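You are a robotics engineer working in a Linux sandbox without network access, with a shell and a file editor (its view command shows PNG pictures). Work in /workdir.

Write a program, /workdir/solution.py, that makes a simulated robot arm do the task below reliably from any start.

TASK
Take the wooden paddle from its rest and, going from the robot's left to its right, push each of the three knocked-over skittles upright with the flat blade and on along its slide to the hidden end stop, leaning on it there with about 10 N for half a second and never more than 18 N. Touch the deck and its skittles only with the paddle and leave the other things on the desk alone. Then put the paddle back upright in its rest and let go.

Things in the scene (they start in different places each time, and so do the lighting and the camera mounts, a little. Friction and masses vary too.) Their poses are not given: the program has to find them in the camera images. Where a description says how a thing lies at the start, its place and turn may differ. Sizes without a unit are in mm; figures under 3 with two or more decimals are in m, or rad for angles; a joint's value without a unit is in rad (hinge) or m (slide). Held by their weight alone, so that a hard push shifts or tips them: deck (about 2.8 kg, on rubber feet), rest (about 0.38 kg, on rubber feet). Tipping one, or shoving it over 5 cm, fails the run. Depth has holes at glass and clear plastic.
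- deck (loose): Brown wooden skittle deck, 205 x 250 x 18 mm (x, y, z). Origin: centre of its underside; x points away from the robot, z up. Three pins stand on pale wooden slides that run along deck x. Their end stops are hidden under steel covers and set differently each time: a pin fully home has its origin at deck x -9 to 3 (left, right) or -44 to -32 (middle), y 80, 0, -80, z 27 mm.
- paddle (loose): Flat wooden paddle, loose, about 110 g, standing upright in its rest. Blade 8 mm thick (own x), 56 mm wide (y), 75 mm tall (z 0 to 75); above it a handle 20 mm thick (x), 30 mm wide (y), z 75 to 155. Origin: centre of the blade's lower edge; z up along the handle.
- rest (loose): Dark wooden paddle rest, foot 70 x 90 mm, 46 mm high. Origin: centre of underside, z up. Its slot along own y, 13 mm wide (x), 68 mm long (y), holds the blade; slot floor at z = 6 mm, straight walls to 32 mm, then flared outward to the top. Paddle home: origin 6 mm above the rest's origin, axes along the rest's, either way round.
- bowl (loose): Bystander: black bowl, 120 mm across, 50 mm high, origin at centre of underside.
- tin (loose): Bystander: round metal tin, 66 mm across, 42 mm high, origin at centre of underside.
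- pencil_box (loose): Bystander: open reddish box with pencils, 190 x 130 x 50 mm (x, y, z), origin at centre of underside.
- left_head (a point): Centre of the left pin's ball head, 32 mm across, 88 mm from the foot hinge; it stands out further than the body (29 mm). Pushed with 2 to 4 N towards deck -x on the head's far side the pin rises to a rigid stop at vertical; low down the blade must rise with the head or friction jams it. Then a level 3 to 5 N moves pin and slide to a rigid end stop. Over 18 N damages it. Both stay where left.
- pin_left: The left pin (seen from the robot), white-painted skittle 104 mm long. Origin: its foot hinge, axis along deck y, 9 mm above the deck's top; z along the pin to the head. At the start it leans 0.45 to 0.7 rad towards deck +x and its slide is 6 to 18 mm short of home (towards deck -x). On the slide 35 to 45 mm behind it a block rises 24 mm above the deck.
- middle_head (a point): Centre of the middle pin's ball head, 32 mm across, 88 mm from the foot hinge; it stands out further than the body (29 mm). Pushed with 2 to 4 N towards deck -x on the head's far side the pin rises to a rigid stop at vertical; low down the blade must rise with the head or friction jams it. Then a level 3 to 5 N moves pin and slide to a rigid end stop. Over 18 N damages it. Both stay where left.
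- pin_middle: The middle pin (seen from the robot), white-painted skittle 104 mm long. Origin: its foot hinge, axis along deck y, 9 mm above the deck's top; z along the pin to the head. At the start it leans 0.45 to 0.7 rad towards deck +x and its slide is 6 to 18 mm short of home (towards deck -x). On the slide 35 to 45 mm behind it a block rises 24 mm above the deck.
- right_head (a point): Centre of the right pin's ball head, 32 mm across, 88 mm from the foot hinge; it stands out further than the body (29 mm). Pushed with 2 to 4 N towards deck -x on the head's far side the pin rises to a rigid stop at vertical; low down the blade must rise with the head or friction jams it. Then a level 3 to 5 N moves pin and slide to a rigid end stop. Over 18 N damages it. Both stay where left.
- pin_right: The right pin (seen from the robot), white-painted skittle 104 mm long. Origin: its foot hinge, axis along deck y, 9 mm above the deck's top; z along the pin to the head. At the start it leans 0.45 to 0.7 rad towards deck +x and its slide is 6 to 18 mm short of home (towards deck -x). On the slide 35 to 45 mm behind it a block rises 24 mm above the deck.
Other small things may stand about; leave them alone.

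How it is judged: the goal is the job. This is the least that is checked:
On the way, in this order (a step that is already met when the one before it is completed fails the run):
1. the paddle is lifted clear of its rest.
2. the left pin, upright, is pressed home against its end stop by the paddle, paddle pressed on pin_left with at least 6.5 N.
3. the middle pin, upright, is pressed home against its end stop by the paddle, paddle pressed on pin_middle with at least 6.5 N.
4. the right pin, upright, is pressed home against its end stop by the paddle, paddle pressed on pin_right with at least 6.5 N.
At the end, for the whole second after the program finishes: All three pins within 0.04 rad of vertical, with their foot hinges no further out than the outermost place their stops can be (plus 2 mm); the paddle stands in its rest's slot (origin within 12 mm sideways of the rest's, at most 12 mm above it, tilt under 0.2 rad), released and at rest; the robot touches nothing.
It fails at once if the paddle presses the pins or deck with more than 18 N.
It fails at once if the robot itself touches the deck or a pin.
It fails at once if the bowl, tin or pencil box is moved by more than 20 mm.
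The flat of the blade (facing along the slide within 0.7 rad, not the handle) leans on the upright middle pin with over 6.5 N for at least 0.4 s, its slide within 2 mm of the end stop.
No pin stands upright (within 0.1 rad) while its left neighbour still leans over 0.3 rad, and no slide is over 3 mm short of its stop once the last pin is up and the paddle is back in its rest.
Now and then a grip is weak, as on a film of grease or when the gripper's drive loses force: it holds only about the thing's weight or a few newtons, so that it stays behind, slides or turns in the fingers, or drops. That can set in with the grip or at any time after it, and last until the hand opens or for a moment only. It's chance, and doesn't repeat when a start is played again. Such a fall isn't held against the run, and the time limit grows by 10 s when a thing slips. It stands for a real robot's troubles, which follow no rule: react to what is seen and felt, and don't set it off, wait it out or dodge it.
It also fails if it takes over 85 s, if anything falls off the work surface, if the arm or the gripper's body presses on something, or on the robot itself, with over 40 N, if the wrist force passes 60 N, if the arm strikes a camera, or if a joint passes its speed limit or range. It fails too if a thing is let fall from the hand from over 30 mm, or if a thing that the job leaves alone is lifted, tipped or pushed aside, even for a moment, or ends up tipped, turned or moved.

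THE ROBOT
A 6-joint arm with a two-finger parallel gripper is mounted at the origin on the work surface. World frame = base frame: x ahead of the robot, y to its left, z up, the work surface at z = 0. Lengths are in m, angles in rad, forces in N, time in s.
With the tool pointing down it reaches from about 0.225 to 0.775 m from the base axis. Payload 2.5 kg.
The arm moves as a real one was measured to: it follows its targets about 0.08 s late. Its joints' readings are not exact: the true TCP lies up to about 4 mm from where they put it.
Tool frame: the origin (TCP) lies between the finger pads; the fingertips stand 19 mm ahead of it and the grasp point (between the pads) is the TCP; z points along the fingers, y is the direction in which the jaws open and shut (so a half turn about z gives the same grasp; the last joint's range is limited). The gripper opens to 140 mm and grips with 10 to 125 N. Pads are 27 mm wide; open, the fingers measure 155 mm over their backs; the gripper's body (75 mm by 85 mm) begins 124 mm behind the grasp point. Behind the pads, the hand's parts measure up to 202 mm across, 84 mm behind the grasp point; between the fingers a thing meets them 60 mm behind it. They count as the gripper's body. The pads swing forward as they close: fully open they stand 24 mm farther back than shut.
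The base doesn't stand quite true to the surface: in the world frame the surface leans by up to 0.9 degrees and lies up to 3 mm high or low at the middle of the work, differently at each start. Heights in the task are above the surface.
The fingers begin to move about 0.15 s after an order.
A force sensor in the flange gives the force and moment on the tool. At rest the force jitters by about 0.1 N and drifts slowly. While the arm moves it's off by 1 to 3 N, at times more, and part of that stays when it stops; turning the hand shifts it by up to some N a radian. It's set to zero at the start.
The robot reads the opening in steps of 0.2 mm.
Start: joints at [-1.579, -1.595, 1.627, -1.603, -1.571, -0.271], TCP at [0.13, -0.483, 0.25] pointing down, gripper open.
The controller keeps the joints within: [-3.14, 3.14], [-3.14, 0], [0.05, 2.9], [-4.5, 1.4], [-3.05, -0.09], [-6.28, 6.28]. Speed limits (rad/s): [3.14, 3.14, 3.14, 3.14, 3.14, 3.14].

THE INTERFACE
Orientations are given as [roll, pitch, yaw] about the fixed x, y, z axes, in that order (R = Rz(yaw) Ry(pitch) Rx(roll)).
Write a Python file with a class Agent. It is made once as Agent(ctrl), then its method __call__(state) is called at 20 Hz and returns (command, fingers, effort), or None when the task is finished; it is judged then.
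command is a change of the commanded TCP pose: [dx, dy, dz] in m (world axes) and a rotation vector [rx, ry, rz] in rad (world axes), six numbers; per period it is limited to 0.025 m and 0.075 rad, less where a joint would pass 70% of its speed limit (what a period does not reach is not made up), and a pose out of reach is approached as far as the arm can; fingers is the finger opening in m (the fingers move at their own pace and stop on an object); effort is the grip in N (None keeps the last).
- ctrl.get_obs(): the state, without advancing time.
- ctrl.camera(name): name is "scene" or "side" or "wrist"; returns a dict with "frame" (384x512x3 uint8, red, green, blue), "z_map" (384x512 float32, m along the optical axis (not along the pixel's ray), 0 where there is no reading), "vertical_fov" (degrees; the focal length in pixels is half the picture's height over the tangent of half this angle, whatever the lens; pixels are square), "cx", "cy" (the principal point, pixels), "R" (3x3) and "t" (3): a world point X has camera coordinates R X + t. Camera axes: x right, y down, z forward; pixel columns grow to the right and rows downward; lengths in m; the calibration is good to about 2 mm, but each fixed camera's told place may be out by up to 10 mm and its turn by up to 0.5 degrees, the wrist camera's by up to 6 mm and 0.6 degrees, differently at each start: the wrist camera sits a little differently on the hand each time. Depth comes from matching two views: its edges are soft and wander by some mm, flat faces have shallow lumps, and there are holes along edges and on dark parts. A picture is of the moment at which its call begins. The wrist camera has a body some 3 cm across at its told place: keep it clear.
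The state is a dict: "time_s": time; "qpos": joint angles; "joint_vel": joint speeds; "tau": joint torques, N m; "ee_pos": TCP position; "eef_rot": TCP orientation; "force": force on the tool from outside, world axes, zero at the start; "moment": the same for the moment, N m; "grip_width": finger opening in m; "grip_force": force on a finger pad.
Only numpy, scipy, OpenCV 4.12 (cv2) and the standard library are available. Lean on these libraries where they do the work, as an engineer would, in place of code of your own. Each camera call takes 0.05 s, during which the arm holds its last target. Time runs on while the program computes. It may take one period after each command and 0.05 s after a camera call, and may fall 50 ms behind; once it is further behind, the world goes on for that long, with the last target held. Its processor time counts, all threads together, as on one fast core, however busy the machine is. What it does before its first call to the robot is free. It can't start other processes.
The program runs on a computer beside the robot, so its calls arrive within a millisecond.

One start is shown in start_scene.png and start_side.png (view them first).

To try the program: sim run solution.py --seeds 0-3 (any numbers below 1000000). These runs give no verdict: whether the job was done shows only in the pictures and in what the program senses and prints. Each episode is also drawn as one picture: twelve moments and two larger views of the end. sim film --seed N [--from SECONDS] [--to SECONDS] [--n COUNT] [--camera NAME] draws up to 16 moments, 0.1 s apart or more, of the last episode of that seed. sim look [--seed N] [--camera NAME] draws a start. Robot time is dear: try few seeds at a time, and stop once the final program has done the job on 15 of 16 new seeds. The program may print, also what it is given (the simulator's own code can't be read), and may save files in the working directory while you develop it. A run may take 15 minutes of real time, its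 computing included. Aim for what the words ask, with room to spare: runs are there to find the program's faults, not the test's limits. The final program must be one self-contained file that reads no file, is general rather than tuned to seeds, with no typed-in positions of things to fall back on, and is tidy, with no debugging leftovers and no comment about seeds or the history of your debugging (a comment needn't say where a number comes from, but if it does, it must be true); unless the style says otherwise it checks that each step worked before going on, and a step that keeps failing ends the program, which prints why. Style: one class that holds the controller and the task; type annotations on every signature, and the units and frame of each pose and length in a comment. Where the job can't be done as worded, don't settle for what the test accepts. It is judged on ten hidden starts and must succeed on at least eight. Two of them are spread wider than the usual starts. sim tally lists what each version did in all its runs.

```bash
cd /workdir; ls -la; sim --help; nproc; python3 -c "import numpy,scipy,cv2;print(numpy.__version__,scipy.__version__,cv2.__version__)"
```

View /workdir/start_scene.png

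View /workdir/start_side.png

```text
total 572
drwxr-xr-x  3 agent agent   4096 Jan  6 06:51 .
drwxr-xr-x 23 root  root    4096 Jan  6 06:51 ..
drwxr-xr-x  2 agent agent   4096 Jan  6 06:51 pics
-rw-r--r--  1 agent agent 284476 Jan  1  1970 start_scene.png
-rw-r--r--  1 agent agent 285318 Jan  1  1970 start_side.png
usage: sim [-h] {run,look,film,tally} ...

positional arguments:
  {run,look,film,tally}

options:
  -h, --help            show this help message and exit
4
2.3.5 1.16.1 4.12.0
```

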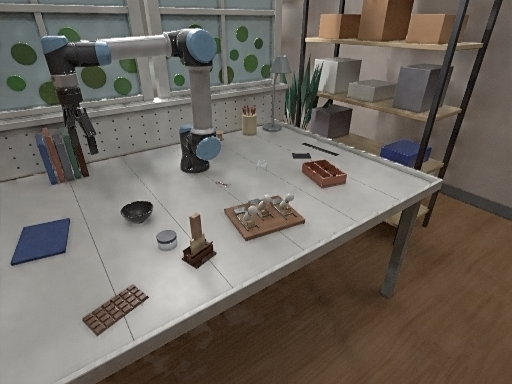

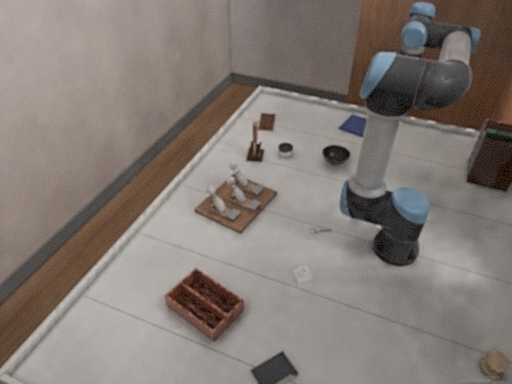

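```bash
cd /workdir; for c in run look film tally; do sim $c --help; done; ls pics; sim look --seed 1 --camera wrist; sim look --seed 1; sim look --seed 2
```

```text
usage: sim run [-h] [--seeds SEEDS] [--film] program

positional arguments:
  program

options:
  -h, --help     show this help message and exit
  --seeds SEEDS
  --film
usage: sim look [-h] [--seed SEED] [--camera CAMERA]

options:
  -h, --help       show this help message and exit
  --seed SEED
  --camera CAMERA
usage: sim film [-h] [--seed SEED] [--from START] [--to STOP] [--n N]
                [--camera CAMERA]

options:
  -h, --help       show this help message and exit
  --seed SEED
  --from START
  --to STOP
  --n N
  --camera CAMERA
usage: sim tally [-h] [program]

positional arguments:
  program

options:
  -h, --help  show this help message and exit
picture: /workdir/pics/look_1.png
picture: /workdir/pics/look_2.png
picture: /workdir/pics/look_3.png
```

View /workdir/pics/look_1.png

View /workdir/pics/look_2.png

View /workdir/pics/look_3.png

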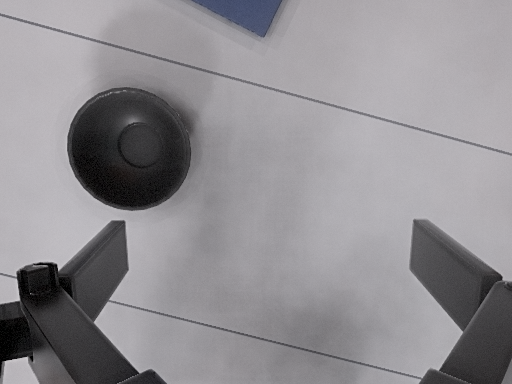

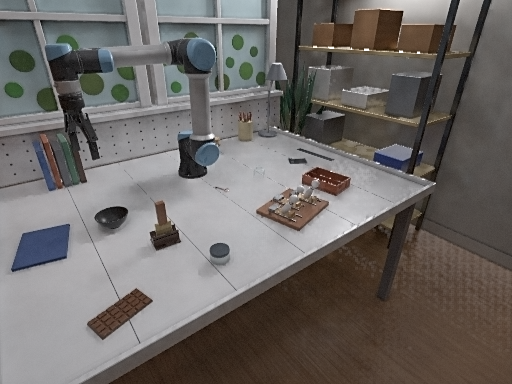

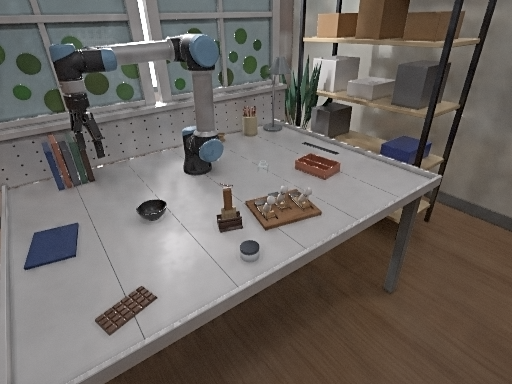

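```bash
cd /workdir; mkdir -p dev data; cat > dev/probe0.py <<'E'
import numpy as np, pickle, os, glob
class Agent:
    def __init__(s, ctrl):
        s.c=ctrl
    def __call__(s, st):
        d={n:s.c.camera(n) for n in ('scene','side','wrist')}
        d['st']=st
        k=len(glob.glob('/workdir/data/s0_*'))
        pickle.dump(d,open(f'/workdir/data/s0_{os.getpid()}_{int(abs(d["scene"]["t"][0])*1e6)}.pkl','wb'))
        print(os.getcwd(), int(abs(d["scene"]["t"][0])*1e6))
        if k==0:
          print(st)
          for n in ('scene','side','wrist'): print(n,{k:v for k,v in d[n].items() if k not in('frame','z_map')})
        return None
E
time sim run dev/probe0.py --seeds 0-7; ls data
```

```text
seed 0: ran (1.45 s)
  peaks (forces smoothed over 0.04 s; joint_speed as a share of its limit): {'wrist_N': 0.03, 'joint_speed': 0.0}
  printed:
    /workdir 316487
seed 1: ran (1.45 s)
  peaks (forces smoothed over 0.04 s; joint_speed as a share of its limit): {'wrist_N': 0.02, 'joint_speed': 0.0}
  printed:
    /workdir 327747
seed 2: ran (1.45 s)
  peaks (forces smoothed over 0.04 s; joint_speed as a share of its limit): {'wrist_N': 0.03, 'joint_speed': 0.0}
  printed:
    /workdir 309283
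    {'time_s': 0.0, 'qpos': array([-1.579296, -1.5945  ,  1.6272  , -1.6035  , -1.5708  , -0.271296]), 'joint_vel': array([-0.00096721, -0.00077521,  0.00094055,  0.00162805,  0.00099453,
           -0.00175605]), 'tau': array([-1.78315783e-01, -2.22478324e+01, -2.37323802e+01, -2.72047274e+00,
            3.10730101e-03, -3.81216173e-02]), 'ee_pos': array([ 0.12989957, -0.48284005,  0.25019886]), 'eef_rot': array([ 3.14158813e+00, -2.55450898e-06, -1.30800000e+00]), 'force': array([0., 0., 0.]), 'moment': array([-0.00011925,  0.00112855,  0.00085103]), 'grip_force': 0.0, 'grip_width': 0.14007}
    scene {'vertical_fov': 64.49096819375714, 'cx': 254.51452653967257, 'cy': 188.3759125090928, 'R': array([[ 0.58874567,  0.8082687 , -0.00895815],
           [ 0.38279803, -0.28855806, -0.87761034],
           [-0.71192992,  0.51326013, -0.47929097]]), 't': array([-0.30928321, -0.1033787 ,  1.62302102])}
    side {'vertical_fov': 49.94642934067362, 'cx': 259.9000105071807, 'cy': 197.18831347740354, 'R': array([[-0.9156071 , -0.40201175, -0.00708509],
           [-0.2647966 ,  0.61616399, -0.74177132],
           [ 0.30256636, -0.67729498, -0.67061547]]), 't': array([0.47174716, 0.17447964, 1.38683335])}
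    wrist {'vertical_fov': 48.478946825471525, 'cx': 252.5887715939025, 'cy': 182.66883345775304, 'R': array([[-9.65935229e-01, -2.58783688e-01, -3.68760839e-04],
           [-2.52391682e-01,  9.41759773e-01,  2.22231792e-01],
           [-5.71626784e-02,  2.14754589e-01, -9.74993792e-01]]), 't': array([0.01262753, 0.45869575, 0.57194369])}
seed 3: ran (1.45 s)
  peaks (forces smoothed over 0.04 s; joint_speed as a share of its limit): {'wrist_N': 0.01, 'joint_speed': 0.0}
  printed:
    /workdir 307144
seed 4: ran (1.45 s)
  peaks (forces smoothed over 0.04 s; joint_speed as a share of its limit): {'wrist_N': 0.02, 'joint_speed': 0.0}
  printed:
    /workdir 312792
seed 5: ran (1.45 s)
  peaks (forces smoothed over 0.04 s; joint_speed as a share of its limit): {'wrist_N': 0.03, 'joint_speed': 0.0}
  printed:
    /workdir 318059
seed 6: ran (1.45 s)
  peaks (forces smoothed over 0.04 s; joint_speed as a share of its limit): {'wrist_N': 0.03, 'joint_speed': 0.0}
  printed:
    /workdir 322631
seed 7: ran (1.45 s)
  peaks (forces smoothed over 0.04 s; joint_speed as a share of its limit): {'wrist_N': 0.02, 'joint_speed': 0.0}
  printed:
    /workdir 319116
8 run
s0_1038_316487.pkl
s0_1040_327747.pkl
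s0_1041_309283.pkl
s0_1044_307144.pkl
s0_1547_312792.pkl
s0_1550_318059.pkl
s0_1553_322631.pkl
s0_1556_319116.pkl

real	0m21.058s
user	0m0.044s
sys	0m0.024s
```

```bash
cd /workdir; cat > dev/ut.py <<'E'
import numpy as np, pickle, glob, cv2
from scipy.spatial.transform import Rotation as Ro
def cloud(c):
    z=c['z_map'];f=192/np.tan(np.radians(c['vertical_fov'])/2)
    v,u=np.mgrid[:384,:512]
    P=np.stack([(u-c['cx'])/f*z,(v-c['cy'])/f*z,z],-1)
    return (P-c['t'])@c['R']
def top(c,x0,x1,y0,y1,res,zmax=0.16,sz=1):
    P=cloud(c);m=c['z_map']>0
    p=P[m];col=c['frame'][m]
    k=(p[:,2]<zmax+0.05)
    p=p[k];col=col[k]
    o=np.argsort(p[:,2]);p=p[o];col=col[o]
    H,W=int((x1-x0)/res),int((y1-y0)/res)
    r=((x1-p[:,0])/res).astype(int);cc=((y1-p[:,1])/res).astype(int)
    k=(r>=0)&(r<H)&(cc>=0)&(cc<W)
    a=np.zeros((H,W,3),np.uint8);b=a.copy()
    hc=cv2.applyColorMap(np.clip((p[:,2]+.01)/zmax*255,0,255).astype(np.uint8)[:,None],cv2.COLORMAP_TURBO)[:,0]
    a[r[k],cc[k]]=col[k][:,::-1];b[r[k],cc[k]]=hc[k]
    return a,b
E
cat > dev/v0.py <<'E'
from ut import *
rows=[]
for f in sorted(glob.glob('../data/s0_*'))[:8]:
    d=pickle.load(open(f,'rb'))
    r=[]
    for n in('scene','side'):
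        r+=top(d[n],0.1,0.9,-.6,.6,0.004)
        c=d[n];print(n,-c['R'].T@c['t'],end=' ')
    print()
    rows.append(np.hstack(r))
cv2.imwrite('../pics/a.png',np.vstack(rows))
c=d['wrist'];st=d['st'];R=Ro.from_euler('xyz',st['eef_rot']).as_matrix()
print(R.T@(-c['R'].T@c['t']-st['ee_pos']),R.T@c['R'].T)
E
cd dev; python3 v0.py
```

View /workdir/pics/a.png

```text
scene [ 1.36111926 -0.62101571  0.70452133] side [0.06452269 1.00359499 1.02771484] 
scene [ 1.37364459 -0.63481367  0.65466129] side [0.07677932 1.02690413 1.03582104] 
scene [ 1.37713954 -0.6128788   0.6844025 ] side [0.05852754 1.0214351  1.06279826] 
scene [ 1.36913754 -0.6232668   0.69920468] side [0.02856674 1.03543775 1.014937  ] 
scene [ 1.38273505 -0.59456191  0.69071066] side [0.08863133 1.00030991 1.05030416] 
scene [ 1.36935892 -0.63363892  0.68201138] side [0.04505453 1.00887949 1.05122899] 
scene [ 1.37097337 -0.61935494  0.69068402] side [0.07386837 1.01374825 1.04253649] 
scene [ 1.34941967 -0.63710422  0.66540411] side [0.03750058 0.99738258 1.04983974] 
[ 0.07432829 -0.01186634 -0.20550841] [[-1.03390888e-03 -9.74990265e-01 -2.22245165e-01]
 [ 9.99999395e-01 -9.24364841e-04 -5.96915282e-04]
 [ 3.76550972e-04 -2.22245648e-01  9.74990631e-01]]
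```

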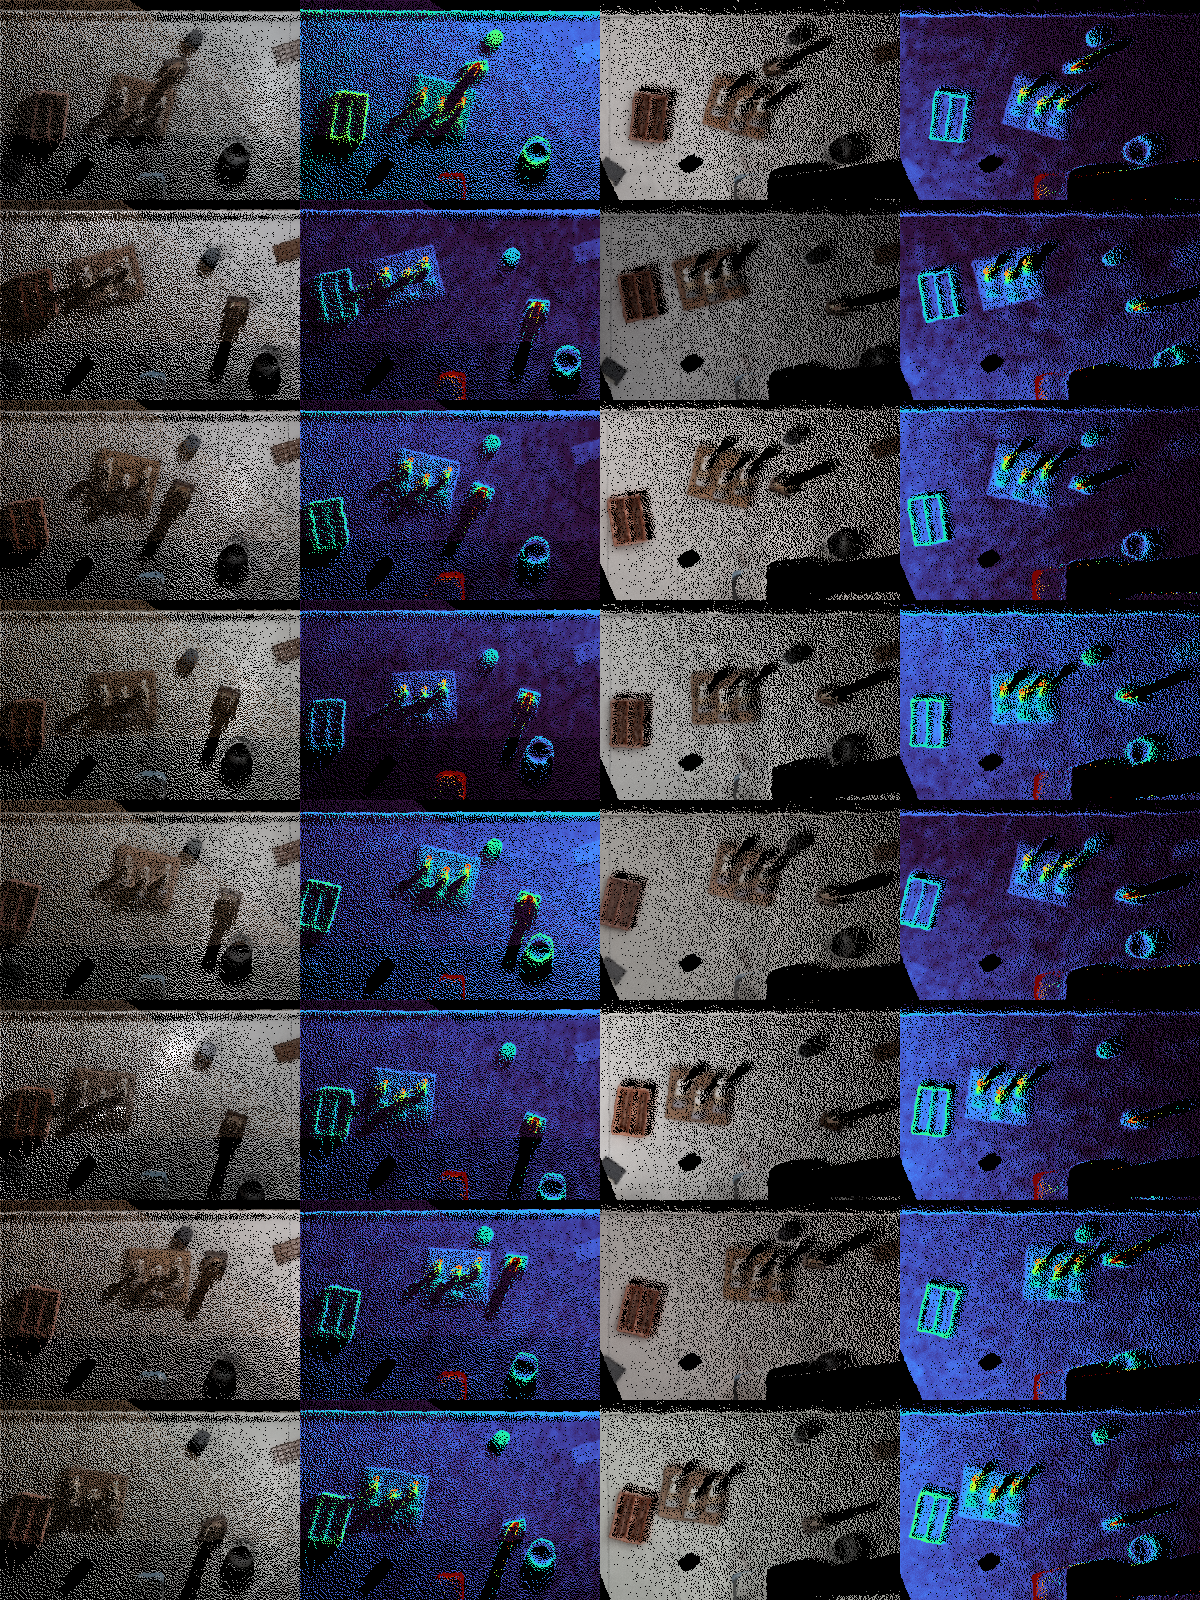

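```bash
cd /workdir/dev; cat > coarse.py <<'E'
import numpy as np, cv2
from scipy import ndimage
def cloud(c):
    z=c['z_map'];f=192/np.tan(np.radians(c['vertical_fov'])/2)
    v,u=np.mgrid[:384,:512]
    P=np.stack([(u-c['cx'])/f*z,(v-c['cy'])/f*z,z],-1)
    return (P-c['t'])@c['R']
def level(p):
    q=p[::7]; k=np.abs(q[:,2]-np.median(q[:,2]))<0.02
    for tol in(0.01,0.006,0.004):
        A=np.c_[q[:,:2],np.ones(len(q))]
        w=np.linalg.lstsq(A[k],q[k,2],rcond=None)[0]; k=np.abs(A@w-q[:,2])<tol
    return w
def coarse(cams):
    pts=[]
    for c in cams:
        p=cloud(c)[c['z_map']>0]
        r=np.hypot(p[:,0],p[:,1]); p=p[(r>.25)&(r<.8)&(p[:,0]>.25)&(np.abs(p[:,2])<.25)]
        w=level(p); p[:,2]-=p[:,:2]@w[:2]+w[2]; pts.append(p)
    p=np.vstack(pts)
    res=.005
    ij=((p[:,:2]-[0,-.8])/res).astype(int)
    H=np.zeros((170,321));np.maximum.at(H,(ij[:,0],ij[:,1]),p[:,2])
    C=np.zeros_like(H); k=(p[:,2]>.125)&(p[:,2]<.17); np.add.at(C,(ij[k,0],ij[k,1]),1)
    C=ndimage.uniform_filter(C,7); i=np.unravel_index(C.argmax(),C.shape); pad=np.array(i)*res+[0,-.8]
    k=(p[:,2]>.075)&(p[:,2]<.125)&(np.linalg.norm(p[:,:2]-pad,axis=1)>.06)
    return pad,np.median(p[k,:2],0)
E
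cat > probe1.py <<E
$(cat coarse.py)
import pickle,os
from scipy.spatial.transform import Rotation as Ro
def down(y): return Ro.from_euler('xyz',[np.pi,0,y])
class Agent:
    def __init__(s, ctrl):
        s.c=ctrl; s.g=s.run(); s.log=[]; s.f=.14; s.d={}
    def __call__(s, st):
        s.st=st; s.log.append(st)
        return next(s.g,None)
    def move(s,p,R,v=.3):
        p0,R0=s.p.copy(),s.R; rv=(R*R0.inv()).as_rotvec()
        n=int(max(np.linalg.norm(p-p0)/v,np.linalg.norm(rv)/.9,.4)*20*1.5)
        for i in range(1,n+1):
            t=i/n;a=t*t*(3-2*t); q=p0+a*(p-p0);Q=Ro.from_rotvec(a*rv)*R0
            c=np.r_[q-s.p,(Q*s.R.inv()).as_rotvec()]; s.p,s.R=q,Q
            yield c,s.f,None
        for i in range(8): yield np.zeros(6),s.f,None
    def snap(s,n): s.d[n]=(s.c.camera('wrist'),s.st); print(n,s.st['time_s'],s.st['ee_pos']-s.p,s.st['force'].round(2),s.st['moment'].round(2))
    def run(s):
        s.p=s.st['ee_pos'].copy(); s.R=Ro.from_euler('xyz',s.st['eef_rot'])
        cams=[s.c.camera(n) for n in('scene','side')]
        s.d['cams']=cams; s.snap('start')
        pad,deck=coarse(cams); print(pad,deck)
        yield from s.move(np.r_[deck-[.03,0],.25],down(-np.pi/2)); s.snap('deck_hi')
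        yield from s.move(np.r_[deck-[.03,0],.18],down(-np.pi/2)); s.snap('deck_lo')
        yield from s.move(np.r_[pad,.25],down(-np.pi/2)); s.snap('pad_hi')
        yield from s.move(np.r_[pad,.2],down(-np.pi/2)); s.snap('pad_lo')
        s.f=.06
        for i in range(25): yield np.zeros(6),s.f,None
        s.snap('pad_60')
        yield from s.move(np.r_[pad,.2],down(0)); s.snap('pad_90')
        yield from s.move(np.r_[pad,.2],down(np.pi/2)); s.snap('pad_180')
        s.d['log']=s.log
        pickle.dump(s.d,open(f'/workdir/data/p1_{int(abs(cams[0]["t"][0])*1e6)}.pkl','wb'))
E
cd ..; sim run dev/probe1.py --seeds 0-3; cd dev; cat > v1.py <<'E'
from ut import *
import sys
d=pickle.load(open('../data/p1_316487.pkl','rb'))
r=[]
for n in('deck_hi','deck_lo','pad_hi','pad_60','pad_90'):
    c=d[n][0];P=cloud(c)
    h=cv2.applyColorMap(np.clip((P[...,2]+.01)/.25*255,0,255).astype(np.uint8),cv2.COLORMAP_TURBO);h[c['z_map']==0]=0
    r.append(np.hstack([c['frame'][...,::-1],h]))
cv2.imwrite('../pics/a.png',np.vstack(r))
E
python3 v1.py
```

View /workdir/pics/a.png

```text
seed 0: ran (16.05 s)
  peaks (forces smoothed over 0.04 s; joint_speed as a share of its limit): {'wrist_N': 1.26, 'joint_speed': 0.3}
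  printed:
    start 0.0 [0. 0. 0.] [0. 0. 0.] [-0. -0.  0.]
    [ 0.63  -0.105] [0.50460135 0.03448088]
    deck_hi 3.65 [7.63610549e-06 1.01688585e-06 4.17029690e-06] [ 1.42 -0.58  0.17] [-0.04 -0.05 -0.01]
    deck_lo 4.7 [7.04867206e-06 1.14389212e-06 1.35550532e-06] [ 1.37 -0.42 -0.39] [-0.02 -0.06  0.  ]
    pad_hi 6.25 [ 1.06911984e-05 -1.58504692e-06 -3.20149099e-06] [ 1.88 -0.45 -0.33] [-0.03 -0.06  0.01]
    pad_lo 7.3 [5.35052896e-06 4.39277853e-06 1.88407745e-07] [ 1.62 -0.3   0.09] [-0.03 -0.06  0.  ]
    pad_60 8.6 [5.35052896e-06 4.39277853e-06 1.88407745e-07] [ 1.68 -0.28  0.21] [-0.03 -0.06  0.01]
    pad_90 11.65 [5.35052896e-06 4.39277853e-06 1.88407745e-07] [-9.99 -4.37 -0.43] [-0.18  0.34  0.08]
    pad_180 14.7 [5.35052896e-06 4.39277853e-06 1.88407745e-07] [ -5.48 -15.97   0.3 ] [-0.55  0.18  0.16]
seed 1: ran (18.5 s)
  peaks (forces smoothed over 0.04 s; joint_speed as a share of its limit): {'wrist_N': 1.13, 'joint_speed': 0.29}
  printed:
    start 0.0 [0. 0. 0.] [0. 0. 0.] [0.01 0.01 0.  ]
    [ 0.47  -0.355] [0.6185128  0.17032898]
    deck_hi 4.5 [-6.01992821e-07  1.41692272e-06  1.01718429e-06] [-1.21 -0.25 -0.18] [-0.01  0.   -0.01]
    deck_lo 5.55 [-2.09505981e-06 -2.58031295e-06 -6.97035713e-06] [-1.13  0.    0.51] [-0.03  0.   -0.01]
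    pad_hi 8.7 [-1.90404824e-06  1.57164507e-06 -8.13470090e-06] [-1.44 -0.39  0.16] [-0.02  0.01 -0.02]
    pad_lo 9.75 [-1.05012088e-06  5.46202779e-07 -6.92189813e-06] [-0.99 -0.61  0.35] [-0.02  0.   -0.02]
    pad_60 11.05 [-5.59423984e-06 -4.75259805e-06 -3.92135230e-08] [-1.02 -0.43  0.16] [-0.01  0.01 -0.01]
    pad_90 14.1 [ 1.66148422e-06  3.38200193e-06 -3.92044524e-08] [ 1.87  7.46 -0.2 ] [ 0.04 -0.    0.13]
    pad_180 17.15 [-2.59850903e-06 -2.25799245e-06 -3.92044524e-08] [-5.5   9.93  0.27] [0.05 0.02 0.14]
seed 2: ran (16.75 s)
  peaks (forces smoothed over 0.04 s; joint_speed as a share of its limit): {'wrist_N': 1.2, 'joint_speed': 0.29}
  printed:
    start 0.0 [0. 0. 0.] [0. 0. 0.] [-0.  0.  0.]
    [ 0.545 -0.13 ] [0.62342517 0.0978038 ]
    deck_hi 4.25 [-2.59368513e-06 -1.11758919e-06 -5.64698940e-06] [-0.44 -0.9   0.2 ] [-0.02 -0.01  0.02]
    deck_lo 5.3 [-2.42951769e-06 -1.12767253e-06 -5.79908580e-06] [-0.21 -0.52 -0.05] [-0.01 -0.01  0.02]
    pad_hi 6.95 [-4.19707296e-06 -4.62611958e-06  2.76898545e-06] [-0.1  -0.32 -0.5 ] [-0.01 -0.01  0.  ]
    pad_lo 8.0 [-3.20885536e-06 -5.13516733e-06 -6.93550719e-07] [-0.08 -1.02 -0.41] [-0.   -0.01  0.02]
    pad_60 9.3 [-4.71981912e-06  2.98667428e-06 -8.42184117e-06] [-0.33 -1.   -0.51] [-0.01 -0.02  0.01]
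    pad_90 12.35 [-1.25416252e-06  1.20150802e-06 -7.22189702e-06] [0.27 1.87 0.33] [-0.03 -0.   -0.01]
    pad_180 15.4 [-1.25416252e-06  1.20150802e-06 -7.22189702e-06] [-3.76  2.54  0.36] [-0.04 -0.04  0.03]
seed 3: ran (17.5 s)
  peaks (forces smoothed over 0.04 s; joint_speed as a share of its limit): {'wrist_N': 1.12, 'joint_speed': 0.3}
  printed:
    start 0.0 [0. 0. 0.] [0. 0. 0.] [-0.01  0.    0.  ]
    [ 0.51  -0.315] [0.54717261 0.10958509]
    deck_hi 4.05 [-3.34070919e-06  1.47139050e-06 -3.30977915e-06] [-0.66 -0.69 -0.84] [-0.02  0.01 -0.01]
    deck_lo 5.1 [-4.14947172e-06 -4.63375352e-06 -7.11648825e-06] [-0.08 -0.21 -0.2 ] [-0.02 -0.01 -0.  ]
    pad_hi 7.7 [-5.43344802e-07  7.31129205e-07 -2.87940456e-06] [-0.26 -0.64 -0.88] [-0.01 -0.01  0.  ]
    pad_lo 8.75 [-6.41192691e-06  6.52207909e-06 -5.63053498e-06] [ 0.21 -0.78 -0.78] [-0.02  0.    0.01]
    pad_60 10.05 [-1.01918854e-05  4.02178717e-07 -5.63053498e-06] [-0.05 -0.66 -0.93] [-0.   -0.   -0.01]
    pad_90 13.1 [-7.13716905e-06  1.76091244e-06 -2.08149550e-06] [-2.53 -0.16 -0.53] [-0.    0.03 -0.  ]
    pad_180 16.15 [ 1.11402402e-06  4.57249977e-06 -8.81486427e-07] [-1.5  -2.35 -0.09] [-0.05  0.03  0.02]
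seed 0 drawn, picture: /workdir/pics/film_12_0.png
seed 1 drawn, picture: /workdir/pics/film_12_1.png
seed 2 drawn, picture: /workdir/pics/film_12_2.png
seed 3 drawn, picture: /workdir/pics/film_12_3.png
4 run
```

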